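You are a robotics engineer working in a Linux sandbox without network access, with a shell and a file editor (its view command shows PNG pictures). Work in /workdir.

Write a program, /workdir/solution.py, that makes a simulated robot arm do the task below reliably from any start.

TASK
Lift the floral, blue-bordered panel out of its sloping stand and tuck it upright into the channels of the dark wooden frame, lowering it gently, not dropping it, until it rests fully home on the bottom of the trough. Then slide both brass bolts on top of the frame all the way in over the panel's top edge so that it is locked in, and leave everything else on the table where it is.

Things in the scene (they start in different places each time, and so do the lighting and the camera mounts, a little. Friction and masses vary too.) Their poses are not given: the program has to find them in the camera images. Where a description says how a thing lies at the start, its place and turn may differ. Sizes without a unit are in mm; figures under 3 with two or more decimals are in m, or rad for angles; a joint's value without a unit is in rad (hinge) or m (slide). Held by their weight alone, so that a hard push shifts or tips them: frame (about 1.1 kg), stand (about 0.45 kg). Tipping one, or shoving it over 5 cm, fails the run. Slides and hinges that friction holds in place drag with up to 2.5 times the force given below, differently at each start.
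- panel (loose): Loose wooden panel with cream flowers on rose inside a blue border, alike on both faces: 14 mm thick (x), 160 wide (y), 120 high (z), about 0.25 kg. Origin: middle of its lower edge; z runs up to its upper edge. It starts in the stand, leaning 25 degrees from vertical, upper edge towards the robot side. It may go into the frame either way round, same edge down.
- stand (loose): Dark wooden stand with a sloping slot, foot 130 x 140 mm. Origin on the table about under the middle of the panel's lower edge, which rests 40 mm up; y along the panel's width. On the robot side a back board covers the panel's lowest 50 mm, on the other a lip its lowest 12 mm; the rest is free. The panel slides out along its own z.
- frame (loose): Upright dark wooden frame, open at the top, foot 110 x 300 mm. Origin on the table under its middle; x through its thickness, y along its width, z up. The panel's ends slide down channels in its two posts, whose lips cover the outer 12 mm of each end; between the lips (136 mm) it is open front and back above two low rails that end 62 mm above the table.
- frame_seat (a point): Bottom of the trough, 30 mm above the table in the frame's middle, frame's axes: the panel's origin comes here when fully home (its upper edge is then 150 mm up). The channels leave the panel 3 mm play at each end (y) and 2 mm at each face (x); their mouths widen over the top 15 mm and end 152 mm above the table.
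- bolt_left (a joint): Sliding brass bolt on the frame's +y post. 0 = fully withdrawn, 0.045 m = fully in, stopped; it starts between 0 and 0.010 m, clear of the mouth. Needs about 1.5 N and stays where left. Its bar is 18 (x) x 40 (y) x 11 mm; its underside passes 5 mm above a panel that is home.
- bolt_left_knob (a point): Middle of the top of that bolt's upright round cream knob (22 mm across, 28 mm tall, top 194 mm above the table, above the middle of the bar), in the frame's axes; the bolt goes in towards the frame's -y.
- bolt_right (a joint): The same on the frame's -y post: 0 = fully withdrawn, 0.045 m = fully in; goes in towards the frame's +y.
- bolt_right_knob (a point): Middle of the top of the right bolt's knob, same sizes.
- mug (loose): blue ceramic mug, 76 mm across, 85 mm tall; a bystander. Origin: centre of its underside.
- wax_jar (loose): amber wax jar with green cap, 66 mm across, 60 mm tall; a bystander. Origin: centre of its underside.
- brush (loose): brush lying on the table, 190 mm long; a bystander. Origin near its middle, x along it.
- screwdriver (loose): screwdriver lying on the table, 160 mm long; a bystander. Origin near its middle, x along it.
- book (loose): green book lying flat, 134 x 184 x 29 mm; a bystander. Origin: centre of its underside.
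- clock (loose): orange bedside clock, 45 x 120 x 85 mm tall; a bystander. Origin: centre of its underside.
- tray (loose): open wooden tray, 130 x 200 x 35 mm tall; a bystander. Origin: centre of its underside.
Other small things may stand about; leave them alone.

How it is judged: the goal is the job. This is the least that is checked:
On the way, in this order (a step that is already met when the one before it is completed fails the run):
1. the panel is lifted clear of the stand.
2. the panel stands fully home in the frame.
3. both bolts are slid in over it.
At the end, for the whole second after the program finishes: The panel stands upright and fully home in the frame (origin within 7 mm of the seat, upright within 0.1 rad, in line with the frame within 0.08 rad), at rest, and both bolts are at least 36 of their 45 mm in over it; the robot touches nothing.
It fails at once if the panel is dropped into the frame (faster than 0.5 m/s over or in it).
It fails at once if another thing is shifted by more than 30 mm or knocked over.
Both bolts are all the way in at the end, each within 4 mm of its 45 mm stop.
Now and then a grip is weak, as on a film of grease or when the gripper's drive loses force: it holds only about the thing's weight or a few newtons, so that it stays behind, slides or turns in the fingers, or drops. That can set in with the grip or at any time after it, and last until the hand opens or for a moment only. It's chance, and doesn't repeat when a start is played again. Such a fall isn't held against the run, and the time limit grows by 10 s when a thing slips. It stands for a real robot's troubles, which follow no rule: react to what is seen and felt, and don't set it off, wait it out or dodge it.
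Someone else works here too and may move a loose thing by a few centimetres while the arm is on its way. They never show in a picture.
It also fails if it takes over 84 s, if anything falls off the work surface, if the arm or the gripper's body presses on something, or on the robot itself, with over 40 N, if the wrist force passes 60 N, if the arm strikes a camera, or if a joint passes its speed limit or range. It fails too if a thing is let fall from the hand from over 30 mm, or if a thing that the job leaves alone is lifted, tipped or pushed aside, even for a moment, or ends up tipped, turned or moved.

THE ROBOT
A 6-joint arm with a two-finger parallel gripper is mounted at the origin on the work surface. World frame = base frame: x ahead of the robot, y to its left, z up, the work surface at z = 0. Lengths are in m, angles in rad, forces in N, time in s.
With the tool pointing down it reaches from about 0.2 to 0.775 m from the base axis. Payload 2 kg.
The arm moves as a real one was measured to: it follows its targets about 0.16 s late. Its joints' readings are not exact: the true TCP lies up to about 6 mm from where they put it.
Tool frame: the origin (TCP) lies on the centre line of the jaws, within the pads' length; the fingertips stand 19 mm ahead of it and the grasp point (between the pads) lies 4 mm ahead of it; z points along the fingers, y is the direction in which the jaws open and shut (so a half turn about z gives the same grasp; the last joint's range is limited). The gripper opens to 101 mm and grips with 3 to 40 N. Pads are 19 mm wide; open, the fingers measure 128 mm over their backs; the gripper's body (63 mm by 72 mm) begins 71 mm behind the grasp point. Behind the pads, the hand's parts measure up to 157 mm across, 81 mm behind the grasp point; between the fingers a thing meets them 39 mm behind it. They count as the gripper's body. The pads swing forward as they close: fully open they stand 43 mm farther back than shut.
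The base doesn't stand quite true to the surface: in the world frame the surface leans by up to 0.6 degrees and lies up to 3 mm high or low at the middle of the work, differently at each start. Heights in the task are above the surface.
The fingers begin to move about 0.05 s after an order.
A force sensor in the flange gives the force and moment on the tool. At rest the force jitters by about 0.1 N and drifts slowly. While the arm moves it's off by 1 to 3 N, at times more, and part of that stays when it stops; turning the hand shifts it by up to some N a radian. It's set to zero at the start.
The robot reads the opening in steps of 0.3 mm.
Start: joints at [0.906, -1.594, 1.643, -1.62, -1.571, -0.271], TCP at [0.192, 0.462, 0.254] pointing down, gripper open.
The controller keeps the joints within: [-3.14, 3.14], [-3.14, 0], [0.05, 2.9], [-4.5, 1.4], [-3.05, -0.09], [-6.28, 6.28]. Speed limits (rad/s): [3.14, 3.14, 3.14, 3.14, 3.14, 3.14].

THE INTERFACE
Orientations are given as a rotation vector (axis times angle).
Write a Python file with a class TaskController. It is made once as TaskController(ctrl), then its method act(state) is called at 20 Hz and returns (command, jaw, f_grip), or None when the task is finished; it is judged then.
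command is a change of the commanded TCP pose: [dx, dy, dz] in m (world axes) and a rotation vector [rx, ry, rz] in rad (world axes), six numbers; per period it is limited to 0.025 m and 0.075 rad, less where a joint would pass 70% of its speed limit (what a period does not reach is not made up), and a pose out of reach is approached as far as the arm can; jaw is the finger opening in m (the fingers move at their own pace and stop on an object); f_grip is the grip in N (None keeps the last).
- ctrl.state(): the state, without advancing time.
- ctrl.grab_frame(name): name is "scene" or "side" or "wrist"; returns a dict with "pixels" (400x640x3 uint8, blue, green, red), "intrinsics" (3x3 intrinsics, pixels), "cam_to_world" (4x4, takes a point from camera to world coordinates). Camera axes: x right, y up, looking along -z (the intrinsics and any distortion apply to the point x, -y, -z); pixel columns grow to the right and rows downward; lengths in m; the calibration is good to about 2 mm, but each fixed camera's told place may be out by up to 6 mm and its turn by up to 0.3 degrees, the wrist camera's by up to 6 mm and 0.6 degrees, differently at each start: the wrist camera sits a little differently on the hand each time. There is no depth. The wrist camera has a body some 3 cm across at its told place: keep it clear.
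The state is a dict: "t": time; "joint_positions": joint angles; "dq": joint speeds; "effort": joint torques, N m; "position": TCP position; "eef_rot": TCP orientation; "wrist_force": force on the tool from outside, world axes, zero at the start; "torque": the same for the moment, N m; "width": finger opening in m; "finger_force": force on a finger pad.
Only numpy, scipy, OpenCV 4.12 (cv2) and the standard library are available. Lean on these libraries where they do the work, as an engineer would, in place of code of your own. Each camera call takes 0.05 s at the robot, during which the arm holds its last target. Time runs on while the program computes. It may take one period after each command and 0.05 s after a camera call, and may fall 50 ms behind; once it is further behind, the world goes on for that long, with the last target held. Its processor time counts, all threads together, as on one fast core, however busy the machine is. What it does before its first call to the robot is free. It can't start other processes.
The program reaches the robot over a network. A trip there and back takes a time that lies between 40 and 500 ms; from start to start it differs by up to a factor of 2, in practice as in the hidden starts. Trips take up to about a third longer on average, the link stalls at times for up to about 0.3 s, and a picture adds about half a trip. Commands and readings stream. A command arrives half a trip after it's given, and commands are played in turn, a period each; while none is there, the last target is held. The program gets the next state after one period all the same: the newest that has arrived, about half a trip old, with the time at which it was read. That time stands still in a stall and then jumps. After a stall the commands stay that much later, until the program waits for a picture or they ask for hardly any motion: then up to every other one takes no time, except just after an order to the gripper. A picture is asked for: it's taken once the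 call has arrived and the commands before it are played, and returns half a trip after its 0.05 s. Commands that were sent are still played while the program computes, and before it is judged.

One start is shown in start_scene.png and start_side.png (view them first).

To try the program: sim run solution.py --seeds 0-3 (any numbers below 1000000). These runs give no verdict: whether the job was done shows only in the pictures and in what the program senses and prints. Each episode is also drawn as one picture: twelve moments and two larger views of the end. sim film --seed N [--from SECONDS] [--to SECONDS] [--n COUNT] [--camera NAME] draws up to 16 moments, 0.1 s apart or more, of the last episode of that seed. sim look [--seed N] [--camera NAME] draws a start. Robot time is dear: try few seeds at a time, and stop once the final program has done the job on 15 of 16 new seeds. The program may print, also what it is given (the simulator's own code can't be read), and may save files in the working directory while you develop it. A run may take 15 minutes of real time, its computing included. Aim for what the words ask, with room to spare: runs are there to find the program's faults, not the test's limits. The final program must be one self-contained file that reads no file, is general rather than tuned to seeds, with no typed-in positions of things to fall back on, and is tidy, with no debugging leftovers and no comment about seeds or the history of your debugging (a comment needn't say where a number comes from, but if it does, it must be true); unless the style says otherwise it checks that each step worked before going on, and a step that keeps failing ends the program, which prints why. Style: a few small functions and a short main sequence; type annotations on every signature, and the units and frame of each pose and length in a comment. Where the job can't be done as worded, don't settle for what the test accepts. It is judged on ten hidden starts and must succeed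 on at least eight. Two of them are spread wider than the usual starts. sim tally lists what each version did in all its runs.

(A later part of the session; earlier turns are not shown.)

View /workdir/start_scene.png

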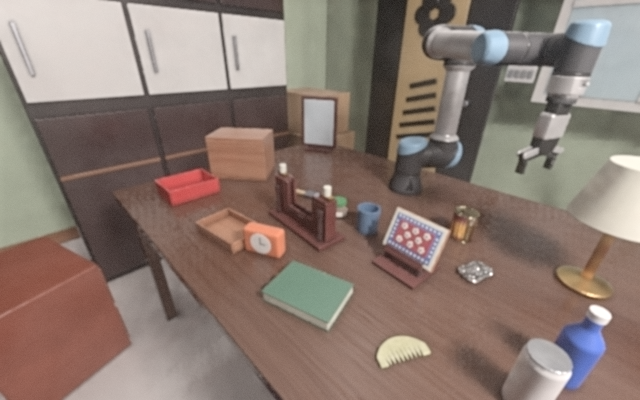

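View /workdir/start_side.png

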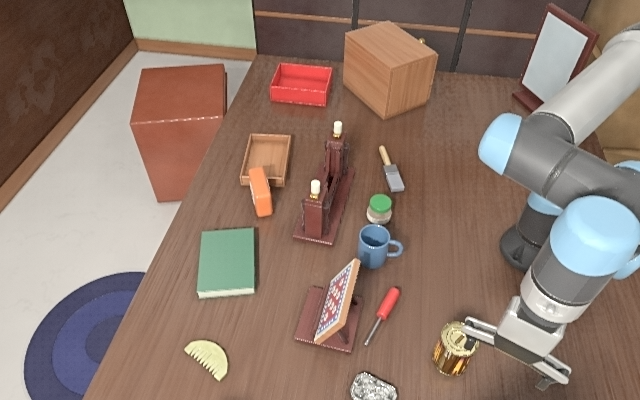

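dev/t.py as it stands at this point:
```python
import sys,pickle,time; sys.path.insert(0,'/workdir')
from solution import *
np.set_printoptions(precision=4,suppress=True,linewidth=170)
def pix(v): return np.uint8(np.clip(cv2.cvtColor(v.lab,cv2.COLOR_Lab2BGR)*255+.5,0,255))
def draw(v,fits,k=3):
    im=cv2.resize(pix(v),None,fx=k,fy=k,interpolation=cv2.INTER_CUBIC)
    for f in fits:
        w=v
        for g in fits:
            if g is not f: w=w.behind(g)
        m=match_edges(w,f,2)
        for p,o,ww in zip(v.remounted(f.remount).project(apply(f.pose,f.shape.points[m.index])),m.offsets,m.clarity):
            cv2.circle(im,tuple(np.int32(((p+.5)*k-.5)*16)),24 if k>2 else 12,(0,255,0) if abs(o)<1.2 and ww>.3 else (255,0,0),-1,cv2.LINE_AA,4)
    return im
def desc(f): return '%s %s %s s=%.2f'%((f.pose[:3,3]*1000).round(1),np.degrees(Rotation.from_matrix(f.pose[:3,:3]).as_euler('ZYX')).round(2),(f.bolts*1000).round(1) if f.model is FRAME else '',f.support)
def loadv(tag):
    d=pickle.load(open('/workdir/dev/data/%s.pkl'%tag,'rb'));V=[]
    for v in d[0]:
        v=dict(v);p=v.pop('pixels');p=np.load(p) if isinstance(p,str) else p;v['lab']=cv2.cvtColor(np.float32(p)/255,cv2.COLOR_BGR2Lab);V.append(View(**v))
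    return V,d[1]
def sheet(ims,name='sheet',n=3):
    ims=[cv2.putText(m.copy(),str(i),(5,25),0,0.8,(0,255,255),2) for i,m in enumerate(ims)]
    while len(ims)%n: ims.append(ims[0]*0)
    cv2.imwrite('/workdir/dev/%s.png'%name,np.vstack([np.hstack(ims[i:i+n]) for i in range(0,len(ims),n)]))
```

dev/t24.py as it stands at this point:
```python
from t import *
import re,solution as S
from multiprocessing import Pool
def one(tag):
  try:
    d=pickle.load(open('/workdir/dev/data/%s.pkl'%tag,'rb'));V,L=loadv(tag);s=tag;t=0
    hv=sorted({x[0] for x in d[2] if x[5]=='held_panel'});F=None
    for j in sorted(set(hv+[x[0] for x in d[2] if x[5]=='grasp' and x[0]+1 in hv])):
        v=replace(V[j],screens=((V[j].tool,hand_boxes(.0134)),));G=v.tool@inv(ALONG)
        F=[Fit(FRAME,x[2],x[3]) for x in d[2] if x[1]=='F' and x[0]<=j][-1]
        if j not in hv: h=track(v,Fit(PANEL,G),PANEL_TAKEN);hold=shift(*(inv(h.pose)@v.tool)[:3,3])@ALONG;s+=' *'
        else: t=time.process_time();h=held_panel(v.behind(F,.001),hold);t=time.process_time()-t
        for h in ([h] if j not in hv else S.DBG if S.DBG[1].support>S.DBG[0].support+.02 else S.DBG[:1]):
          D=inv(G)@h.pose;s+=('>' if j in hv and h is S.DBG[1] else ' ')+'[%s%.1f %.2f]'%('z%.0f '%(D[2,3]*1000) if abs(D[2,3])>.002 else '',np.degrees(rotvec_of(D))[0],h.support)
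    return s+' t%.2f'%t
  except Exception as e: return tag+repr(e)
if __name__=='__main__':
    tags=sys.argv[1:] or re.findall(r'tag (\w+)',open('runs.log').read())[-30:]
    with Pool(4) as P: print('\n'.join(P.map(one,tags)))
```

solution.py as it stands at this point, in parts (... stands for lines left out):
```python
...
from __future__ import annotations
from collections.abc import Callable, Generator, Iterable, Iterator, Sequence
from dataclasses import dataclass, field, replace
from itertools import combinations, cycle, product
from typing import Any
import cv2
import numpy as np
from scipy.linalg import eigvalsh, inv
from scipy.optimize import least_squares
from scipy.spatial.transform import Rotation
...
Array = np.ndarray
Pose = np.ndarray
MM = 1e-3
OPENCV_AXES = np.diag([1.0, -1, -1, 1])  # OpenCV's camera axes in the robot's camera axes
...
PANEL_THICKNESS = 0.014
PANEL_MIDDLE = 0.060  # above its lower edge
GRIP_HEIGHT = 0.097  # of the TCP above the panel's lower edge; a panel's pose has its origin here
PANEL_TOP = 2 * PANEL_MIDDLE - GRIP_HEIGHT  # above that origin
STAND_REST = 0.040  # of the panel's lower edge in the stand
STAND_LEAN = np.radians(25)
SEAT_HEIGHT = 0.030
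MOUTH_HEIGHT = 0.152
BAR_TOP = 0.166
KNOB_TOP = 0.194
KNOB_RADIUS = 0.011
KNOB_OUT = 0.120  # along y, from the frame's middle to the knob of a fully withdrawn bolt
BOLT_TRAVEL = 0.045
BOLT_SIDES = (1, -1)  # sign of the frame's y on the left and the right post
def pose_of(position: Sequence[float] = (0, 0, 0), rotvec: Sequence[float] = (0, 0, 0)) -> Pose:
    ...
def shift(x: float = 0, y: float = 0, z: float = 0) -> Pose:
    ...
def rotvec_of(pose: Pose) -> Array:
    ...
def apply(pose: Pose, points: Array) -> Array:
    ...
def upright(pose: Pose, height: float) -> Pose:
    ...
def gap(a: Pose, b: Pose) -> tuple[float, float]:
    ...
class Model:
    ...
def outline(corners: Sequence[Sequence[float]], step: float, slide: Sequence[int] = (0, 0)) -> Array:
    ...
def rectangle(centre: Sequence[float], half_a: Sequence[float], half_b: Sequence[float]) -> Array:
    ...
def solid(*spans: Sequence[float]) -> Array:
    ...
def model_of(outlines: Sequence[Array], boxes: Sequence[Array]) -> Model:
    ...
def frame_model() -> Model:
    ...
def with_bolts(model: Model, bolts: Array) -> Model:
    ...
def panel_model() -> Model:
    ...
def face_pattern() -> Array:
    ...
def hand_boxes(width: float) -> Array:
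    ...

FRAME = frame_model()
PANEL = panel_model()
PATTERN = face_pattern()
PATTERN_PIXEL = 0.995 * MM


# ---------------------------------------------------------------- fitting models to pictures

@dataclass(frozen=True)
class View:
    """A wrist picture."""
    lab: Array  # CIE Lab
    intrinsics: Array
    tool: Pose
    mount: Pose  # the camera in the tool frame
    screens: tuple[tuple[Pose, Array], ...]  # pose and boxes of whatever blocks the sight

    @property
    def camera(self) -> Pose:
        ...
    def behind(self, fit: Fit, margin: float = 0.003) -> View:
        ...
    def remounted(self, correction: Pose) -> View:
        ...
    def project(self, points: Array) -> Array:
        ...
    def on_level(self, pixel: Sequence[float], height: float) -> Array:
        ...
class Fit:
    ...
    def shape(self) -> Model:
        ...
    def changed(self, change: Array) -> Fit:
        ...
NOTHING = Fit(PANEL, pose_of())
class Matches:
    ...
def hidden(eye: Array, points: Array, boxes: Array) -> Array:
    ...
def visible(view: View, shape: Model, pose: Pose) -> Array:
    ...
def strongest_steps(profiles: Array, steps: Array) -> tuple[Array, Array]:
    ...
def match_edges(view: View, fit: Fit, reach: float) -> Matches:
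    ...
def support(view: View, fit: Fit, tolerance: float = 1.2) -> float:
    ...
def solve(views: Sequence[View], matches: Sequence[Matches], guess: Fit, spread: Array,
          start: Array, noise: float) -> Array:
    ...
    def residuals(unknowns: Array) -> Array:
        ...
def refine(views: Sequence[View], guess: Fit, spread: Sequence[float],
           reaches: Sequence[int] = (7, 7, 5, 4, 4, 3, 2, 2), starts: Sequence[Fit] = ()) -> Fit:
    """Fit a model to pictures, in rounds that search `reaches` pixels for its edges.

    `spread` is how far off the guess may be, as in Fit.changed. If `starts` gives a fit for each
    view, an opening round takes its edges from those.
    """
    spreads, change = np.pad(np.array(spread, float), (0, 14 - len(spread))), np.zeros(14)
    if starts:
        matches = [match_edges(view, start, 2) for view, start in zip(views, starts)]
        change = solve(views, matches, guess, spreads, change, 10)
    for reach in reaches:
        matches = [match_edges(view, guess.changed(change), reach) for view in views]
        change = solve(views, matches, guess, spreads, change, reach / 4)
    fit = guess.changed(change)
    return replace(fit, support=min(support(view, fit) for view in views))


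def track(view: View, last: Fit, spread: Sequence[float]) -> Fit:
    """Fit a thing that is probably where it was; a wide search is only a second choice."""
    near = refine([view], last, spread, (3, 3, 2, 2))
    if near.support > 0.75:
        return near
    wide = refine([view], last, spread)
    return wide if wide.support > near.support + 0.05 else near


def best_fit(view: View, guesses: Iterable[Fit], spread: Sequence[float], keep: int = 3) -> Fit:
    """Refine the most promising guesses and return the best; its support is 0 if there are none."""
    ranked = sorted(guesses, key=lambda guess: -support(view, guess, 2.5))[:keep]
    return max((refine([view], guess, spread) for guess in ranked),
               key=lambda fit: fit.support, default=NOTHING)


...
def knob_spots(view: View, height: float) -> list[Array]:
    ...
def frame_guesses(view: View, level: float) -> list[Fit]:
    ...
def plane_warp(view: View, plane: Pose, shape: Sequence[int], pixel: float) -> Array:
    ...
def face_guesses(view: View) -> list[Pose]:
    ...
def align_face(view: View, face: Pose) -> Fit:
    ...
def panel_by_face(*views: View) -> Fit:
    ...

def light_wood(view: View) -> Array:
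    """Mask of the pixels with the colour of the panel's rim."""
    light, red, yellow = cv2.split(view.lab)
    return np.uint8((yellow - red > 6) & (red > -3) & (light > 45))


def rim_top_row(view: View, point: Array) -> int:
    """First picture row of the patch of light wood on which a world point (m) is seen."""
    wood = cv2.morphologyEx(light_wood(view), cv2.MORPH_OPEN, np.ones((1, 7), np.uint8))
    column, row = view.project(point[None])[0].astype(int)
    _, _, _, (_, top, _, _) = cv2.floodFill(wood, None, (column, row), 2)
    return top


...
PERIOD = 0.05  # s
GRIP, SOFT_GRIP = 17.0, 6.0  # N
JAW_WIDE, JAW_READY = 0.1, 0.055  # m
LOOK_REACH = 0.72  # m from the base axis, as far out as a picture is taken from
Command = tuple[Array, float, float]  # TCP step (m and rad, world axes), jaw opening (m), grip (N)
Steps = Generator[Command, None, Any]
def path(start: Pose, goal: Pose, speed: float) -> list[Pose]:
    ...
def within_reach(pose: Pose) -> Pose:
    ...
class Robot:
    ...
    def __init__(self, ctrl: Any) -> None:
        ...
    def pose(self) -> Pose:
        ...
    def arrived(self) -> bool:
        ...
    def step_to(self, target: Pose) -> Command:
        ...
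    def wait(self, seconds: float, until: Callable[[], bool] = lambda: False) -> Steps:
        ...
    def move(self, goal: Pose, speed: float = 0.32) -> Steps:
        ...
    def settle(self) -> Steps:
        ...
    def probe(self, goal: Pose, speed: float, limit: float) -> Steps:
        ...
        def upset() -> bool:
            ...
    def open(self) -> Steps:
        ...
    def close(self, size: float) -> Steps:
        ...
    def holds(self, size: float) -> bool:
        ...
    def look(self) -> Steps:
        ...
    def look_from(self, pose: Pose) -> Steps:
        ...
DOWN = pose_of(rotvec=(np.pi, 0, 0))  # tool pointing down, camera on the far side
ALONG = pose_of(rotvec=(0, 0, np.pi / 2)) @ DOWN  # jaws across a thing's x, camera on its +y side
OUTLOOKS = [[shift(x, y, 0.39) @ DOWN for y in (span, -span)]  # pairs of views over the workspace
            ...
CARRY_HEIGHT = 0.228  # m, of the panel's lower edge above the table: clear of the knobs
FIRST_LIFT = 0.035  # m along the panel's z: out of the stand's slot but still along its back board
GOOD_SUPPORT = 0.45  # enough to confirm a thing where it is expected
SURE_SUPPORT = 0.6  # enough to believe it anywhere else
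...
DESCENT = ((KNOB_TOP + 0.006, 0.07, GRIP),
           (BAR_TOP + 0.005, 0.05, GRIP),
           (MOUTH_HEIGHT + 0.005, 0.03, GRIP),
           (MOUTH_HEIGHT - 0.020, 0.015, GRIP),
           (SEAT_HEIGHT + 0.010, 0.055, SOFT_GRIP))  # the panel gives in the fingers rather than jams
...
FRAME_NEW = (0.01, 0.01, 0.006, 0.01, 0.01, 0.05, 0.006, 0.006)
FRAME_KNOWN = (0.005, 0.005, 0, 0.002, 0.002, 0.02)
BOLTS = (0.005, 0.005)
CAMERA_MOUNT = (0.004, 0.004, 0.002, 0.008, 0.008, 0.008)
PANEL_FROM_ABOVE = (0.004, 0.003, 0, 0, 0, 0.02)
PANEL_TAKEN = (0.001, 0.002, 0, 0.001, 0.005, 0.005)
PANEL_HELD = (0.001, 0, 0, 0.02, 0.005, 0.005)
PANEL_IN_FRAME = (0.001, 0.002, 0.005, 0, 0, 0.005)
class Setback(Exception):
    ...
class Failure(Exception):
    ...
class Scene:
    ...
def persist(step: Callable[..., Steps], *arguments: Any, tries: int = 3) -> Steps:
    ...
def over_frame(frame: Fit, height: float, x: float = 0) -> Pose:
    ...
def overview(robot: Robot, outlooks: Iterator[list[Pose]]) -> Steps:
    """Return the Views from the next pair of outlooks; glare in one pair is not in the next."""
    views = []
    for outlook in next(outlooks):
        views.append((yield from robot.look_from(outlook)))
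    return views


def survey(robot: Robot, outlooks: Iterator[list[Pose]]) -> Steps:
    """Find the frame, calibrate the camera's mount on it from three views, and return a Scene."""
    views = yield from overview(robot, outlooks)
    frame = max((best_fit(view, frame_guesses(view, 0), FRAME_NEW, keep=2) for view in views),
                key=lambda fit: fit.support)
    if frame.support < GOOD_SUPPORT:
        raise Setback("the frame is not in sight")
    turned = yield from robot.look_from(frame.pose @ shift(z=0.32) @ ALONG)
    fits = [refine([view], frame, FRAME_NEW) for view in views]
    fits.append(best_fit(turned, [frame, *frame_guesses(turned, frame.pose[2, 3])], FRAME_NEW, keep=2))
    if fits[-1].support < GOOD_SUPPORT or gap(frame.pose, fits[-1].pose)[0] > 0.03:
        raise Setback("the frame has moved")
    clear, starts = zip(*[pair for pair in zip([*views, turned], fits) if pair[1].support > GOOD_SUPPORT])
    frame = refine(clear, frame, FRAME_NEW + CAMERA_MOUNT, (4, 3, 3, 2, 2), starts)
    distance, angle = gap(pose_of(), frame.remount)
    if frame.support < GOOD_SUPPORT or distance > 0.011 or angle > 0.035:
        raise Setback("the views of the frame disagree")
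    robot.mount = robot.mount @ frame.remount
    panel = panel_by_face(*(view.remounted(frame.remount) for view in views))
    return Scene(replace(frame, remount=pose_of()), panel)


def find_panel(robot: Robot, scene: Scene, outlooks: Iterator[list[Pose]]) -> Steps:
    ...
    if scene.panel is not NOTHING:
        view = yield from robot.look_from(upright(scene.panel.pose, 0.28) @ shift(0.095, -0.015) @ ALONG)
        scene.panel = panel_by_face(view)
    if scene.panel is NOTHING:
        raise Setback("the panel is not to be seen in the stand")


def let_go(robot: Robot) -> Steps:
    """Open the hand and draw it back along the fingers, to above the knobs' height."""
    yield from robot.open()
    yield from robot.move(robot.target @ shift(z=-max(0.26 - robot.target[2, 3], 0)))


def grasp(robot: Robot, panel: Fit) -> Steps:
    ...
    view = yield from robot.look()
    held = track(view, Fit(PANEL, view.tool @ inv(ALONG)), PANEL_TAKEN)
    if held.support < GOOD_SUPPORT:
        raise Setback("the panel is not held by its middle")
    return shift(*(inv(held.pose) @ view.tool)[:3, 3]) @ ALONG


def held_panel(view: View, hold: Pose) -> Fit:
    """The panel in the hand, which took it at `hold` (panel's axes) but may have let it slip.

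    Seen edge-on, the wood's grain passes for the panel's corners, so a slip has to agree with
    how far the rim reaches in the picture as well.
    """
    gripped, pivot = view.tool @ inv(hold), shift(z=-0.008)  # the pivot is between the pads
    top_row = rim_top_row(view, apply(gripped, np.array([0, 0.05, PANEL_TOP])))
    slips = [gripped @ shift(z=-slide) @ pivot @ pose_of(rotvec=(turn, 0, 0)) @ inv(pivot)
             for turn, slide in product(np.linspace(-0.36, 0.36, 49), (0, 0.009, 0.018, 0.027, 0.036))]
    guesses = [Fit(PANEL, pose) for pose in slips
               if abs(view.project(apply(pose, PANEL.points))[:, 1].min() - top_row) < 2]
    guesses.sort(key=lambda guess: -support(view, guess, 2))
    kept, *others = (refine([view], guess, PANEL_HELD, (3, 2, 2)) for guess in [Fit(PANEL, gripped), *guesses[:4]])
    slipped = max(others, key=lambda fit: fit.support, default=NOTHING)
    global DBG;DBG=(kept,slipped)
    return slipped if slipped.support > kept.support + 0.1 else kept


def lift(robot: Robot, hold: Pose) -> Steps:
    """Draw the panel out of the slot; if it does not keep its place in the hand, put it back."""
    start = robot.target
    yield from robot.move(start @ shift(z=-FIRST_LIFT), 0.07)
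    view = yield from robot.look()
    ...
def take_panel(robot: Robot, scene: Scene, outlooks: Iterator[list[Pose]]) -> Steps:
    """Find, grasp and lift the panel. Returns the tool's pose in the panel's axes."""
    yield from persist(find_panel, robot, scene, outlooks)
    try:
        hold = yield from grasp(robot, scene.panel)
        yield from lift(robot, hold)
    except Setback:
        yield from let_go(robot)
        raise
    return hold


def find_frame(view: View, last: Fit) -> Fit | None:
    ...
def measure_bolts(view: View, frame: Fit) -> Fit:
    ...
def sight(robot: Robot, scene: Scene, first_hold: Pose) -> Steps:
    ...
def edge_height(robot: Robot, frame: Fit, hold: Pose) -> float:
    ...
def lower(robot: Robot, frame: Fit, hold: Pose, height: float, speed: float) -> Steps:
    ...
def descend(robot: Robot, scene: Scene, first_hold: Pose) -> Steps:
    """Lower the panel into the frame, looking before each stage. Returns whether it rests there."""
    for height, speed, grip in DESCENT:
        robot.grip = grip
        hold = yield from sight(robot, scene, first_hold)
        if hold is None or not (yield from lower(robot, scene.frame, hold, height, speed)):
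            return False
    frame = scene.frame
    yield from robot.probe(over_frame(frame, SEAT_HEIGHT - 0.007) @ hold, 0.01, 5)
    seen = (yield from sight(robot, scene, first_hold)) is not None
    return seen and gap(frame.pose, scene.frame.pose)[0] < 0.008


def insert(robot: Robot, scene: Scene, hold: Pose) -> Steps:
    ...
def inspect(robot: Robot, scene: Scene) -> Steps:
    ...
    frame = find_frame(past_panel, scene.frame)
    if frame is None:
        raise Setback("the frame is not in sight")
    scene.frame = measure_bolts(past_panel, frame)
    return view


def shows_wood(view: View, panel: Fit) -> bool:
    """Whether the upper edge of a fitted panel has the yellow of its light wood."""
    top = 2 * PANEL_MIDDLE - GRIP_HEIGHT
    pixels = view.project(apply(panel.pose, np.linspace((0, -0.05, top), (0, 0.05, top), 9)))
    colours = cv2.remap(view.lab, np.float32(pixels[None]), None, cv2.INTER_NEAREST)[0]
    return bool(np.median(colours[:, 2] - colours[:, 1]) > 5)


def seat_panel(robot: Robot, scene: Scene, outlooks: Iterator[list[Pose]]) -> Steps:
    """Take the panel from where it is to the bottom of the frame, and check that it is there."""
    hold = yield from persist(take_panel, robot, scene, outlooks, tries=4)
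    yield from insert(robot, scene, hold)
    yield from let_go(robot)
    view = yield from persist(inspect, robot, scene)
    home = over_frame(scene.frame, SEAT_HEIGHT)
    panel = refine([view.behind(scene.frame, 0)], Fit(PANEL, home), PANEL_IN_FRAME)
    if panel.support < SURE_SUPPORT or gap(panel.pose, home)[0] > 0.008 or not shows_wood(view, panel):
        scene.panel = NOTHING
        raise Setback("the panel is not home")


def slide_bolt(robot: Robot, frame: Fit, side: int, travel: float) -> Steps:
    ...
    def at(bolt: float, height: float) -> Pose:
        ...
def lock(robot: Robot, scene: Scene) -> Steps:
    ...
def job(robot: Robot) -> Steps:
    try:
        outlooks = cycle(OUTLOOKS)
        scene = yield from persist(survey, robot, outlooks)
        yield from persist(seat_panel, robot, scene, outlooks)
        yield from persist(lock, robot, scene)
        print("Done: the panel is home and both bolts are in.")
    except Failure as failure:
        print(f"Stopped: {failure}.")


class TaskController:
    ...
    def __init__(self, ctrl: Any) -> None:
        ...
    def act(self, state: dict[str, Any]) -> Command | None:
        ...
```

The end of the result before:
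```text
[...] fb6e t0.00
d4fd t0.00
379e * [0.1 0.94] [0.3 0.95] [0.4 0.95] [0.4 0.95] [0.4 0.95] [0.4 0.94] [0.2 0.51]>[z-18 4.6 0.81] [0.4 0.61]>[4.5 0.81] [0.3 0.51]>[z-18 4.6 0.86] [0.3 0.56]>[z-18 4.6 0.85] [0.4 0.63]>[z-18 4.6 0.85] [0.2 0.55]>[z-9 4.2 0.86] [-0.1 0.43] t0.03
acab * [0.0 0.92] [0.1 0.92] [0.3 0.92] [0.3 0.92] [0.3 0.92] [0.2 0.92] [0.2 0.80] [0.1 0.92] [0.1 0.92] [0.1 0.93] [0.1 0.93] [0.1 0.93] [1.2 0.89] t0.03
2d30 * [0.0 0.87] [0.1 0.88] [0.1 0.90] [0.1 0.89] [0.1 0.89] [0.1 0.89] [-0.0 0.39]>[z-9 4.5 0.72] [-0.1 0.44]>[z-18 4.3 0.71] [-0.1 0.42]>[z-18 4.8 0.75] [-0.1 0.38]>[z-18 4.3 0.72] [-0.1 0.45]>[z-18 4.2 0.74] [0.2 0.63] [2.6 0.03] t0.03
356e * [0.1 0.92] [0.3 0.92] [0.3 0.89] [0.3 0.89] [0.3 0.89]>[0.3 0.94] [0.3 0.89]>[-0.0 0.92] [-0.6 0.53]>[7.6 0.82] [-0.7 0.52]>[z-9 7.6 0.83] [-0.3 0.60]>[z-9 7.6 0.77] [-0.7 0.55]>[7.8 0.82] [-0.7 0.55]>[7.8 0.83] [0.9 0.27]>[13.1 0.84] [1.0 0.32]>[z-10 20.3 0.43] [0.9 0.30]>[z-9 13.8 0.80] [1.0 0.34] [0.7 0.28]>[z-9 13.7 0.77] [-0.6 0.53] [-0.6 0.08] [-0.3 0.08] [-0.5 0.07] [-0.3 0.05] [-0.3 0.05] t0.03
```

```bash
cd /workdir && python3 - <<'E'
s=open('solution.py').read()
def rep(a,b,n=1):
    global s
    assert s.count(a)==n,(a,s.count(a))
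    s=s.replace(a,b)
a=s.index("def held_panel(");b=s.index("def lift(")
s=s[:a]+'''def held_panel(view: View, hold: Pose) -> Fit:
    """The panel in the hand, which took it at `hold` (panel's axes) but may have let it slide or turn.

    Seen edge-on, the wood's grain passes for the panel's corners, so a slip must also agree with
    how far up the picture the rim reaches.
    """
    gripped, pivot = view.tool @ inv(hold), shift(z=-0.008)  # the pivot is between the pads
    slips = [gripped @ pivot @ pose_of(rotvec=(turn, 0, 0)) @ inv(pivot) for turn in np.linspace(-0.4, 0.4, 55)]
    slips += [gripped @ shift(z=-slide) for slide in np.linspace(0.009, 0.039, 6)]
    top_row = wood_top_row(view, apply(gripped, np.array([0, 0.05, PANEL_TOP])))
    guesses = [Fit(PANEL, pose) for pose in slips
               if abs(view.project(apply(pose, PANEL.points))[:, 1].min() - top_row) < 2]
    kept = refine([view], Fit(PANEL, gripped), PANEL_HELD, (3, 2, 2))
    slipped = best_fit(view, guesses, PANEL_HELD, keep=4, reaches=(3, 2, 2))
    global DBG;DBG=(kept,slipped)
    return slipped if slipped.support > kept.support + 0.15 else kept


'''+s[b:]
rep("def rim_top_row","def wood_top_row")
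rep('''def best_fit(view: View, guesses: Iterable[Fit], spread: Sequence[float], keep: int = 3) -> Fit:
''','''def best_fit(view: View, guesses: Iterable[Fit], spread: Sequence[float], keep: int = 3,
             reaches: Sequence[int] = WIDE_SEARCH) -> Fit:
''')
rep("max((refine([view], guess, spread) for guess in ranked)","max((refine([view], guess, spread, reaches) for guess in ranked)")
rep("reaches: Sequence[int] = (7, 7, 5, 4, 4, 3, 2, 2), starts","reaches: Sequence[int] = WIDE_SEARCH, starts")
rep("near = refine([view], last, spread, (3, 3, 2, 2))","near = refine([view], last, spread, NEAR_SEARCH)")
rep("PANEL_HELD, (3, 2, 2))","PANEL_HELD, NEAR_SEARCH)")
rep("reaches=(3, 2, 2))","reaches=NEAR_SEARCH)")
rep('''fitting models to pictures

''','''fitting models to pictures

WIDE_SEARCH = (7, 7, 5, 4, 4, 3, 2, 2)  # pixels to look for an edge in each round of a fit
NEAR_SEARCH = (3, 3, 2, 2)


''')
rep('''    frame = scene.frame
    yield from robot.probe(over_frame(frame, SEAT_HEIGHT - 0.007) @ hold, 0.01, 5)
    seen = (yield from sight(robot, scene, first_hold)) is not None
    return seen and gap(frame.pose, scene.frame.pose)[0] < 0.008
''','''    beyond = 0.007 + hold[2, 3] - first_hold[2, 3]  # m; deep enough whether or not the panel has slid
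    yield from robot.probe(over_frame(scene.frame, SEAT_HEIGHT - beyond) @ hold, 0.01, 5)
    view = yield from robot.look()
    return track(view.behind(Fit(PANEL, view.tool @ inv(hold))), scene.frame, FRAME_KNOWN).support > 0.4
''')
a=s.index("def shows_wood(");b=s.index("def seat_panel(")
s=s[:a]+s[b:]
rep('''def wood_top_row(''','''def shows_wood(view: View, panel: Fit) -> bool:
    """Whether light wood is seen where a fitted panel has its upper edge."""
    edge = np.linspace((0, -0.05, PANEL_TOP), (0, 0.05, PANEL_TOP), 9)
    pixels = np.float32(view.project(apply(panel.pose, edge))[None])
    return bool(cv2.remap(light_wood(view), pixels, None, cv2.INTER_NEAREST).mean() > 0.5)


def wood_top_row(''')
open('solution.py','w').write(s)
E
cd dev; OPENBLAS_NUM_THREADS=1 python3 t24.py; python3 - <<'E'
from t import *
import re
r=[]
for tag in dict.fromkeys(re.findall(r'tag (\w+)',open('runs.log').read())):
    try: d=pickle.load(open('data/%s.pkl'%tag,'rb'));V,L=loadv(tag)
    except Exception: continue
    r+=[(tag,shows_wood(V[x[0]],Fit(PANEL,x[2]))) for x in d[2] if x[5]=='seat_panel']
print(r)
E
```

```text
058b * [0.3 0.89] [0.6 0.92] [0.6 0.93] t0.11
74c4 * [-0.0 0.93] [1.2 0.53]>[z-39 -0.1 0.92] * [-0.0 0.82] [0.0 0.77] [0.2 0.87] t0.13
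677c * [0.3 0.94] [0.5 0.94] [0.5 0.95] [0.5 0.95] t0.10
fcbd * [0.1 0.88] [0.3 0.87] [0.4 0.90] [0.3 0.90] [0.3 0.86] [0.4 0.92] [0.3 0.90] t0.11
498f * [0.3 0.89] [0.6 0.87] [0.6 0.89] [0.6 0.86]>[0.5 0.89] t0.13
31c5 * [0.1 0.92] [0.4 0.93] [0.3 0.75] [0.3 0.66]>[-2.2 0.70] [0.4 0.85] [0.3 0.70]>[-2.1 0.73] [0.3 0.66]>[0.2 0.80] t0.12
984b * [0.1 0.95] [0.4 0.95] [0.5 0.95] [0.5 0.95] t0.08
70c1UnpicklingError('pickle data was truncated')
d240 * [0.2 0.91] [0.5 0.92] [0.6 0.87]>[0.6 0.94] [0.6 0.88]>[0.7 0.93] t0.13
73aa * [0.1 0.92] [0.3 0.92] [0.3 0.95] [0.3 0.95] [0.3 0.93] [0.3 0.95] [0.3 0.94] t0.12
89db * [0.0 0.87] [-0.0 0.82]>[-0.0 0.91] [0.0 0.69] [0.0 0.82] [0.0 0.68] [0.0 0.69] [0.1 0.65]>[-0.1 0.68] t0.13
8aee * [0.0 0.83] [0.3 0.90] [0.4 0.91] [0.4 0.91]>[0.4 0.95] t0.12
6736 * [0.0 0.90] [0.2 0.94] [0.2 0.90]>[0.2 0.95] [0.2 0.90] t0.11
dfa3 * [0.0 0.88] [0.3 0.89] [0.5 0.91] [0.3 0.89] [0.4 0.76]>[z-15 -0.2 0.82] [0.4 0.95] [0.4 0.91] t0.12
f5a1 * [-0.0 0.78] [-0.1 0.79] [-0.0 0.88] [-0.1 0.90] t0.11
486b * [0.1 0.89] [0.4 0.83] [0.4 0.86] [0.4 0.88]>[0.3 0.91] t0.12
5db0 * [0.1 0.90] [0.3 0.95] [0.4 0.95] [0.4 0.90]>[0.4 0.95] t0.13
db88 * [0.0 0.88] [0.2 0.72] [0.3 0.61] [0.3 0.61]>[z-15 -0.1 0.69] t0.12
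029c * [0.2 0.95] [0.5 0.95] [0.6 0.95] [0.6 0.95] t0.03
753f * [0.0 0.84] [0.3 0.83] [0.3 0.84]>[0.2 0.87] [0.3 0.85]>[0.1 0.90] t0.13
bc0a * [0.0 0.82] [0.1 0.77]>[z-9 -0.0 0.79] [0.3 0.77]>[z-9 -0.0 0.84] [0.2 0.75] t0.13
342f * [0.4 0.95] [0.7 0.90] [0.8 0.93] [0.8 0.94] [-2.0 0.49]>[-5.1 0.83] [-1.9 0.49]>[-5.4 0.89] [-1.5 0.42]>[-5.5 0.89] [0.2 0.32]>[-8.3 0.86] [0.2 0.38]>[-10.0 0.87] [0.2 0.47]>[-10.5 0.88] t0.13
4a58 * [0.2 0.91] [0.5 0.90] [0.4 0.94] [0.4 0.90] [0.4 0.90] [0.4 0.95] [0.6 0.95] [0.4 0.95] [0.4 0.90] [0.4 0.90] [0.4 0.90] [0.4 0.85] [1.4 0.78] t0.03
2145 * [0.0 0.92] [0.1 0.91] [0.1 0.95] [0.1 0.95] [0.1 0.94] [0.1 0.94] [-2.4 0.89] [-2.4 0.91] [-0.9 0.55]>[-2.6 0.88] [-1.4 0.32]>[-2.6 0.88] [-1.0 0.46]>[-2.6 0.88] [-1.5 0.23]>[-2.7 0.89] [-1.6 0.85] t0.02
fb6e t0.00
d4fd t0.00
379e * [0.1 0.94] [0.3 0.95] [0.4 0.95] [0.4 0.95] [0.4 0.95] [0.4 0.94] [0.1 0.57]>[4.5 0.86] [1.4 0.80] [1.1 0.79]>[4.6 0.82] [1.2 0.77]>[4.6 0.86] [1.0 0.77]>[4.4 0.85] [0.2 0.53]>[4.4 0.79] [-0.1 0.51] t0.02
acab * [0.0 0.92] [0.1 0.92] [0.3 0.92] [0.3 0.92] [0.3 0.92] [0.2 0.92] [0.2 0.80] [0.1 0.92]>[0.2 0.95] [0.1 0.92] [0.1 0.93] [0.1 0.93] [0.1 0.94] [1.2 0.89] t0.02
2d30 * [0.0 0.87] [0.1 0.88] [0.1 0.90] [0.1 0.89] [0.1 0.89] [0.1 0.89] [-0.1 0.32]>[4.8 0.57] [-0.1 0.45]>[4.8 0.62] [-0.1 0.41]>[4.9 0.54] [-0.0 0.40]>[4.9 0.57] [-0.1 0.45]>[4.6 0.56] [0.2 0.63]>[z-27 -0.9 0.66] [3.1 0.03] t0.02
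356e * [0.1 0.92] [0.3 0.93] [0.3 0.90] [0.3 0.90] [0.3 0.94] [0.3 0.90]>[0.2 0.94] [-0.7 0.52]>[7.6 0.80] [-0.9 0.48]>[7.8 0.80] [-0.3 0.59]>[5.6 0.71] [-0.6 0.57]>[7.7 0.83] [-0.8 0.46]>[7.8 0.83] [0.8 0.26]>[13.1 0.81] [1.0 0.30]>[19.4 0.39] [1.4 0.32]>[13.5 0.72] [1.0 0.33]>[21.9 0.37] [1.1 0.24]>[13.4 0.71] [-0.7 0.53]>[20.0 0.81] [-0.4 0.09] [-0.3 0.09] [-1.6 0.13] [-0.4 0.05] [-0.3 0.06] t0.02
[('b967', True), ('7c46', True), ('be0c', True), ('869d', True), ('77e2', True), ('058b', False), ('74c4', True), ('677c', True), ('fcbd', True), ('498f', True), ('31c5', True), ('984b', True), ('d240', True), ('73aa', True), ('89db', True), ('8aee', True), ('6736', True), ('dfa3', True), ('f5a1', True), ('486b', True), ('5db0', True), ('db88', True), ('029c', True), ('753f', True), ('bc0a', True), ('4a58', True), ('2145', True), ('379e', True), ('acab', True), ('2d30', True)]
```

```bash
cd /workdir && python3 - <<'E'
s=open('solution.py').read()
def rep(a,b,n=1):
    global s
    assert s.count(a)==n,(a,s.count(a))
    s=s.replace(a,b)
rep("    global DBG;DBG=(kept,slipped)\n","")
a=s.index("def survey(");b=s.index("def let_go(")
s=s[:a]+'''def calibrate(robot: Robot, views: Sequence[View]) -> Steps:
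    """Find the frame in an overview, look at it again with the hand turned, and return its Fit
    together with the correction to the camera's mount that makes the views agree."""
    frame = max((best_fit(view, frame_guesses(view, 0), FRAME_NEW, keep=2) for view in views),
                key=lambda fit: fit.support)
    if frame.support < GOOD_SUPPORT:
        raise Setback("the frame is not in sight")
    turned = yield from robot.look_from(frame.pose @ shift(z=0.32) @ ALONG)
    fits = [refine([view], frame, FRAME_NEW) for view in views]
    fits.append(best_fit(turned, [frame, *frame_guesses(turned, frame.pose[2, 3])], FRAME_NEW, keep=2))
    if fits[-1].support < GOOD_SUPPORT or gap(frame.pose, fits[-1].pose)[0] > 0.03:
        raise Setback("the frame has moved")
    clear, starts = zip(*[pair for pair in zip([*views, turned], fits) if pair[1].support > GOOD_SUPPORT])
    frame = refine(clear, frame, FRAME_NEW + CAMERA_MOUNT, (4, 3, 3, 2, 2), starts)
    distance, angle = gap(pose_of(), frame.remount)
    if frame.support < GOOD_SUPPORT or distance > 0.011 or angle > 0.035:
        raise Setback("the views of the frame disagree")
    return frame


def find_panel(robot: Robot, scene: Scene, outlooks: Iterator[list[Pose]]) -> Steps:
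    """Measure the panel anew, by looking at its face from close by."""
    if scene.panel is NOTHING:
        scene.panel = panel_by_face(*(yield from overview(robot, outlooks)))
    if scene.panel is not NOTHING:
        view = yield from robot.look_from(upright(scene.panel.pose, 0.28) @ shift(0.095, -0.015) @ ALONG)
        scene.panel = panel_by_face(view)
    if scene.panel is NOTHING:
        raise Setback("the panel is not to be seen in the stand")


def survey(robot: Robot, outlooks: Iterator[list[Pose]]) -> Steps:
    """Calibrate the camera's mount, find the frame and the panel, and return a Scene."""
    robot.mount = robot.told_mount
    views = yield from overview(robot, outlooks)
    frame = yield from calibrate(robot, views)
    robot.mount = robot.told_mount @ frame.remount
    from_afar = panel_by_face(*(view.remounted(frame.remount) for view in views))
    scene = Scene(replace(frame, remount=pose_of()), from_afar)
    yield from find_panel(robot, scene, outlooks)
    if from_afar is not NOTHING and gap(from_afar.pose, scene.panel.pose)[0] > 0.013:
        raise Setback("the views of the panel disagree")
    return scene


'''+s[b:]
rep('''    """Find, grasp and lift the panel. Returns the tool's pose in the panel's axes."""
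    yield from persist(find_panel, robot, scene, outlooks)
''','''    """Grasp and lift the panel. Returns the tool's pose in the panel's axes."""
''')
rep('''        yield from let_go(robot)
        raise
''','''        yield from let_go(robot)
        yield from persist(find_panel, robot, scene, outlooks)
        raise
''')
rep('''        scene.panel = NOTHING
        raise Setback("the panel is not home")''','''        scene.panel = NOTHING
        yield from persist(find_panel, robot, scene, outlooks)
        raise Setback("the panel is not home")''')
open('solution.py','w').write(s)
E
awk 'length>110{print FILENAME": "FNR": "length}' solution.py; python3 -m pyflakes solution.py 2>&1 | head; sed -n '/^# -.* the job/,$p' solution.py
```

```text
solution.py: 136: 112
solution.py: 752: 112
# ---------------------------------------------------------------- the job

DOWN = pose_of(rotvec=(np.pi, 0, 0))  # tool pointing down, camera on the far side
ALONG = pose_of(rotvec=(0, 0, np.pi / 2)) @ DOWN  # jaws across a thing's x, camera on its +y side
OUTLOOKS = [[shift(x, y, 0.39) @ DOWN for y in (span, -span)]  # pairs of views over the workspace
            for x, span in ((0.58, 0.17), (0.53, 0.11), (0.61, 0.25))]
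CARRY_HEIGHT = 0.228  # m, of the panel's lower edge above the table: clear of the knobs
FIRST_LIFT = 0.035  # m along the panel's z: out of the stand's slot but still along its back board
GOOD_SUPPORT = 0.45  # enough to confirm a thing where it is expected
SURE_SUPPORT = 0.6  # enough to believe it anywhere else

# Stages of the way down: the height (m) of the panel's lower edge at the end of each, speed (m/s), grip (N).
DESCENT = ((KNOB_TOP + 0.006, 0.07, GRIP),
           (BAR_TOP + 0.005, 0.05, GRIP),
           (MOUTH_HEIGHT + 0.005, 0.03, GRIP),
           (MOUTH_HEIGHT - 0.020, 0.015, GRIP),
           (SEAT_HEIGHT + 0.010, 0.055, SOFT_GRIP))  # the panel gives in the fingers rather than jams

# How far off a guess may be, as in Fit.changed; 0 holds a figure fixed.
FRAME_NEW = (0.01, 0.01, 0.006, 0.01, 0.01, 0.05, 0.006, 0.006)
FRAME_KNOWN = (0.005, 0.005, 0, 0.002, 0.002, 0.02)
BOLTS = (0.005, 0.005)
CAMERA_MOUNT = (0.004, 0.004, 0.002, 0.008, 0.008, 0.008)
PANEL_FROM_ABOVE = (0.004, 0.003, 0, 0, 0, 0.02)
PANEL_TAKEN = (0.001, 0.002, 0, 0.001, 0.005, 0.005)
PANEL_HELD = (0.001, 0, 0, 0.02, 0.005, 0.005)
PANEL_IN_FRAME = (0.001, 0.002, 0.005, 0, 0, 0.005)


class Setback(Exception):
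    """A step did not work; the hand is empty and clear, so it may be tried again."""


class Failure(Exception):
    """The job cannot be finished."""


@dataclass
class Scene:
    """What is known of the table."""
    frame: Fit
    panel: Fit  # in its stand; NOTHING if it has to be sought


def persist(step: Callable[..., Steps], *arguments: Any, tries: int = 3) -> Steps:
    """Run a step until it works and return its result."""
    for _ in range(tries):
        try:
            return (yield from step(*arguments))
        except Setback as setback:
            print(f"{step.__name__}: {setback}")
    raise Failure(f"{step.__name__} failed {tries} times")


def over_frame(frame: Fit, height: float, x: float = 0) -> Pose:
    """The panel upright, its lower edge at a height (m) and x (m) in the frame's axes."""
    return frame.pose @ shift(x, 0, height + GRIP_HEIGHT)


def overview(robot: Robot, outlooks: Iterator[list[Pose]]) -> Steps:
    """Return the Views from the next pair of outlooks; glare in one pair is not in the next."""
    views = []
    for outlook in next(outlooks):
        views.append((yield from robot.look_from(outlook)))
    return views


def calibrate(robot: Robot, views: Sequence[View]) -> Steps:
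    """Find the frame in an overview, look at it again with the hand turned, and return its Fit
    together with the correction to the camera's mount that makes the views agree."""
    frame = max((best_fit(view, frame_guesses(view, 0), FRAME_NEW, keep=2) for view in views),
                key=lambda fit: fit.support)
    if frame.support < GOOD_SUPPORT:
        raise Setback("the frame is not in sight")
    turned = yield from robot.look_from(frame.pose @ shift(z=0.32) @ ALONG)
    fits = [refine([view], frame, FRAME_NEW) for view in views]
    fits.append(best_fit(turned, [frame, *frame_guesses(turned, frame.pose[2, 3])], FRAME_NEW, keep=2))
    if fits[-1].support < GOOD_SUPPORT or gap(frame.pose, fits[-1].pose)[0] > 0.03:
        raise Setback("the frame has moved")
    clear, starts = zip(*[pair for pair in zip([*views, turned], fits) if pair[1].support > GOOD_SUPPORT])
    frame = refine(clear, frame, FRAME_NEW + CAMERA_MOUNT, (4, 3, 3, 2, 2), starts)
    distance, angle = gap(pose_of(), frame.remount)
    if frame.support < GOOD_SUPPORT or distance > 0.011 or angle > 0.035:
        raise Setback("the views of the frame disagree")
    return frame


def find_panel(robot: Robot, scene: Scene, outlooks: Iterator[list[Pose]]) -> Steps:
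    """Measure the panel anew, by looking at its face from close by."""
    if scene.panel is NOTHING:
        scene.panel = panel_by_face(*(yield from overview(robot, outlooks)))
    if scene.panel is not NOTHING:
        view = yield from robot.look_from(upright(scene.panel.pose, 0.28) @ shift(0.095, -0.015) @ ALONG)
        scene.panel = panel_by_face(view)
    if scene.panel is NOTHING:
        raise Setback("the panel is not to be seen in the stand")


def survey(robot: Robot, outlooks: Iterator[list[Pose]]) -> Steps:
    """Calibrate the camera's mount, find the frame and the panel, and return a Scene."""
    robot.mount = robot.told_mount
    views = yield from overview(robot, outlooks)
    frame = yield from calibrate(robot, views)
    robot.mount = robot.told_mount @ frame.remount
    from_afar = panel_by_face(*(view.remounted(frame.remount) for view in views))
    scene = Scene(replace(frame, remount=pose_of()), from_afar)
    yield from find_panel(robot, scene, outlooks)
    if from_afar is not NOTHING and gap(from_afar.pose, scene.panel.pose)[0] > 0.013:
        raise Setback("the views of the panel disagree")
    return scene


def let_go(robot: Robot) -> Steps:
    """Open the hand and draw it back along the fingers, to above the knobs' height."""
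    yield from robot.open()
    yield from robot.move(robot.target @ shift(z=-max(0.26 - robot.target[2, 3], 0)))


def grasp(robot: Robot, panel: Fit) -> Steps:
    """Take the panel by the middle of its upper edge. Returns the tool's pose in the panel's axes."""
    robot.jaw = JAW_READY
    yield from robot.move(panel.pose @ shift(z=0.06) @ ALONG, 0.27)
    view = yield from robot.look()
    panel = refine([view], Fit(PANEL, panel.pose), PANEL_FROM_ABOVE)
    if panel.support < GOOD_SUPPORT:
        raise Setback("the panel has moved")
    if (yield from robot.probe(panel.pose @ ALONG, 0.08, 10)):
        raise Setback("the fingers ran into something")
    if not (yield from robot.close(PANEL_THICKNESS)):
        raise Setback("the fingers missed the panel")
    view = yield from robot.look()
    held = track(view, Fit(PANEL, view.tool @ inv(ALONG)), PANEL_TAKEN)
    if held.support < GOOD_SUPPORT:
        raise Setback("the panel is not held by its middle")
    return shift(*(inv(held.pose) @ view.tool)[:3, 3]) @ ALONG


def held_panel(view: View, hold: Pose) -> Fit:
    """The panel in the hand, which took it at `hold` (panel's axes) but may have let it slide or turn.

    Seen edge-on, the wood's grain passes for the panel's corners, so a slip must also agree with
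    how far up the picture the rim reaches.
    """
    gripped, pivot = view.tool @ inv(hold), shift(z=-0.008)  # the pivot is between the pads
    slips = [gripped @ pivot @ pose_of(rotvec=(turn, 0, 0)) @ inv(pivot) for turn in np.linspace(-0.4, 0.4, 55)]
    slips += [gripped @ shift(z=-slide) for slide in np.linspace(0.009, 0.039, 6)]
    top_row = wood_top_row(view, apply(gripped, np.array([0, 0.05, PANEL_TOP])))
    guesses = [Fit(PANEL, pose) for pose in slips
               if abs(view.project(apply(pose, PANEL.points))[:, 1].min() - top_row) < 2]
    kept = refine([view], Fit(PANEL, gripped), PANEL_HELD, NEAR_SEARCH)
    slipped = best_fit(view, guesses, PANEL_HELD, keep=4, reaches=NEAR_SEARCH)
    return slipped if slipped.support > kept.support + 0.15 else kept


def lift(robot: Robot, hold: Pose) -> Steps:
    """Draw the panel out of the slot; if it does not keep its place in the hand, put it back."""
    start = robot.target
    yield from robot.move(start @ shift(z=-FIRST_LIFT), 0.07)
    view = yield from robot.look()
    if not robot.holds(PANEL_THICKNESS):
        raise Setback("the panel stayed behind")
    held = held_panel(view, hold)
    slide, turn = gap(held.pose @ hold, view.tool)
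    if held.support < GOOD_SUPPORT or slide > 0.008 or turn > 0.07:
        yield from robot.probe(start @ shift(z=-slide), 0.02, 6)
        raise Setback("the panel slipped in the fingers")


def take_panel(robot: Robot, scene: Scene, outlooks: Iterator[list[Pose]]) -> Steps:
    """Grasp and lift the panel. Returns the tool's pose in the panel's axes."""
    try:
        hold = yield from grasp(robot, scene.panel)
        yield from lift(robot, hold)
    except Setback:
        yield from let_go(robot)
        yield from persist(find_panel, robot, scene, outlooks)
        raise
    return hold


def find_frame(view: View, last: Fit) -> Fit | None:
    """The frame in a picture, where it was last or else elsewhere; None if it is not seen."""
    frame = track(view, last, FRAME_KNOWN)
    if frame.support > GOOD_SUPPORT:
        return frame
    frame = best_fit(view, frame_guesses(view, last.pose[2, 3]), FRAME_KNOWN + BOLTS)
    return frame if frame.support > SURE_SUPPORT else None


def measure_bolts(view: View, frame: Fit) -> Fit:
    """The frame with each bolt at the place along its travel where the picture shows it."""
    for bolt in np.eye(2, dtype=bool):
        frame = max((replace(frame, bolts=np.where(bolt, travel, frame.bolts))
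                     for travel in np.linspace(0, BOLT_TRAVEL, 16)),
                    key=lambda guess: support(view, guess, 2))
    return track(view, frame, FRAME_KNOWN + BOLTS)


def sight(robot: Robot, scene: Scene, first_hold: Pose) -> Steps:
    """See the held panel and the frame in one picture, and update the frame.

    Returns the tool's present pose in the panel's axes, or None if either is not seen.
    """
    view = yield from robot.look()
    if not robot.holds(PANEL_THICKNESS):
        return None
    held = held_panel(view.behind(scene.frame, margin=0.001), first_hold)
    frame = find_frame(view.behind(held), scene.frame)
    if frame is None or np.abs(frame.bolts - scene.frame.bolts).max() > 0.01:
        return None
    scene.frame = frame
    return inv(held.pose) @ view.tool if held.support > GOOD_SUPPORT else None


def edge_height(robot: Robot, frame: Fit, hold: Pose) -> float:
    """Height (m) above the table of the held panel's lower edge. `hold` is the tool in its axes."""
    return (inv(frame.pose) @ robot.target @ inv(hold) @ shift(z=-GRIP_HEIGHT))[2, 3]


def lower(robot: Robot, frame: Fit, hold: Pose, height: float, speed: float) -> Steps:
    """Line the panel up with the frame and lower its edge to a height (m) at a speed (m/s).

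    Returns whether it got there. `hold` is the tool in the panel's axes.
    """
    lined_up = over_frame(frame, edge_height(robot, frame, hold)) @ hold
    if height < KNOB_TOP and gap(robot.target, lined_up)[0] > 0.008:  # no room down here for that
        return False
    yield from robot.move(lined_up, 0.1)
    return not (yield from robot.probe(over_frame(frame, height) @ hold, speed, 7))


def descend(robot: Robot, scene: Scene, first_hold: Pose) -> Steps:
    """Lower the panel into the frame, looking before each stage. Returns whether it rests there."""
    for height, speed, grip in DESCENT:
        robot.grip = grip
        hold = yield from sight(robot, scene, first_hold)
        if hold is None or not (yield from lower(robot, scene.frame, hold, height, speed)):
            return False
    beyond = 0.007 + hold[2, 3] - first_hold[2, 3]  # m; deep enough whether or not the panel has slid
    yield from robot.probe(over_frame(scene.frame, SEAT_HEIGHT - beyond) @ hold, 0.01, 5)
    view = yield from robot.look()
    return track(view.behind(Fit(PANEL, view.tool @ inv(hold))), scene.frame, FRAME_KNOWN).support > 0.4


def insert(robot: Robot, scene: Scene, hold: Pose) -> Steps:
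    """Carry the panel to the frame and lower it until it rests there or is lost."""
    for aside in (0, -0.13, -0.13, 0.13):
        robot.grip = GRIP
        yield from robot.move(upright(robot.target, over_frame(scene.frame, CARRY_HEIGHT)[2, 3]) @ DOWN, 0.25)
        if aside:  # from here the hand hides neither knob, so a frame that was moved is found again
            print("insert: looking for the frame again")
            yield from robot.move(within_reach(over_frame(scene.frame, CARRY_HEIGHT, aside) @ ALONG), 0.25)
            yield from sight(robot, scene, hold)
        yield from robot.move(over_frame(scene.frame, CARRY_HEIGHT) @ ALONG, 0.25)
        if (yield from descend(robot, scene, hold)) or not robot.holds(PANEL_THICKNESS):
            return
    raise Failure("the panel does not enter the channels")


def inspect(robot: Robot, scene: Scene) -> Steps:
    """Measure the frame and its bolts anew, and return the View."""
    robot.jaw = JAW_WIDE
    view = yield from robot.look_from(scene.frame.pose @ shift(0.03, 0, 0.31) @ ALONG)
    past_panel = view.behind(Fit(PANEL, over_frame(scene.frame, SEAT_HEIGHT)), margin=0.001)
    frame = find_frame(past_panel, scene.frame)
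    if frame is None:
        raise Setback("the frame is not in sight")
    scene.frame = measure_bolts(past_panel, frame)
    return view


def seat_panel(robot: Robot, scene: Scene, outlooks: Iterator[list[Pose]]) -> Steps:
    """Take the panel from where it is to the bottom of the frame, and check that it is there."""
    hold = yield from persist(take_panel, robot, scene, outlooks, tries=4)
    yield from insert(robot, scene, hold)
    yield from let_go(robot)
    view = yield from persist(inspect, robot, scene)
    home = over_frame(scene.frame, SEAT_HEIGHT)
    panel = refine([view.behind(scene.frame, 0)], Fit(PANEL, home), PANEL_IN_FRAME)
    if panel.support < SURE_SUPPORT or gap(panel.pose, home)[0] > 0.008 or not shows_wood(view, panel):
        scene.panel = NOTHING
        yield from persist(find_panel, robot, scene, outlooks)
        raise Setback("the panel is not home")


def slide_bolt(robot: Robot, frame: Fit, side: int, travel: float) -> Steps:
    """Take a bolt, now `travel` (m) in, by its knob and slide it to its stop."""
    def at(bolt: float, height: float) -> Pose:
        return frame.pose @ shift(0, side * (KNOB_OUT - bolt), KNOB_TOP + height) @ ALONG

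    robot.jaw = JAW_READY
    yield from robot.move(at(travel, 0.035))
    yield from robot.settle()
    if (not (yield from robot.probe(at(travel, -0.002), 0.06, 10))
            and (yield from robot.close(2 * KNOB_RADIUS))):
        # The frame grips the table hardly harder than a bolt drags, so bear down on it meanwhile.
        yield from robot.move(at(travel, -0.0032), 0.01)
        yield from robot.probe(at(BOLT_TRAVEL + 0.0015, -0.0032), 0.045, 30)
        yield from robot.wait(0.2)
    yield from robot.open()
    yield from robot.move(shift(z=0.04) @ robot.target)


def lock(robot: Robot, scene: Scene) -> Steps:
    """Slide in the bolts that are not at their stops, and check that both are."""
    for side, travel in zip(BOLT_SIDES, scene.frame.bolts):
        if travel < BOLT_TRAVEL - 0.002:
            yield from slide_bolt(robot, scene.frame, side, travel)
    scene.frame = replace(scene.frame, bolts=np.full(2, BOLT_TRAVEL))
    yield from persist(inspect, robot, scene)
    if scene.frame.bolts.min() < BOLT_TRAVEL - 0.002:
        raise Setback(f"the bolts are only {np.round(scene.frame.bolts / MM)} mm in")


def job(robot: Robot) -> Steps:
    try:
        outlooks = cycle(OUTLOOKS)
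        scene = yield from persist(survey, robot, outlooks)
        yield from persist(seat_panel, robot, scene, outlooks)
        yield from persist(lock, robot, scene)
        print("Done: the panel is home and both bolts are in.")
    except Failure as failure:
        print(f"Stopped: {failure}.")


class TaskController:
    """Plays the job's commands, one a period."""

    def __init__(self, ctrl: Any) -> None:
        self.robot = Robot(ctrl)
        self.steps = job(self.robot)

    def act(self, state: dict[str, Any]) -> Command | None:
        self.robot.state = state
        return next(self.steps, None)
```

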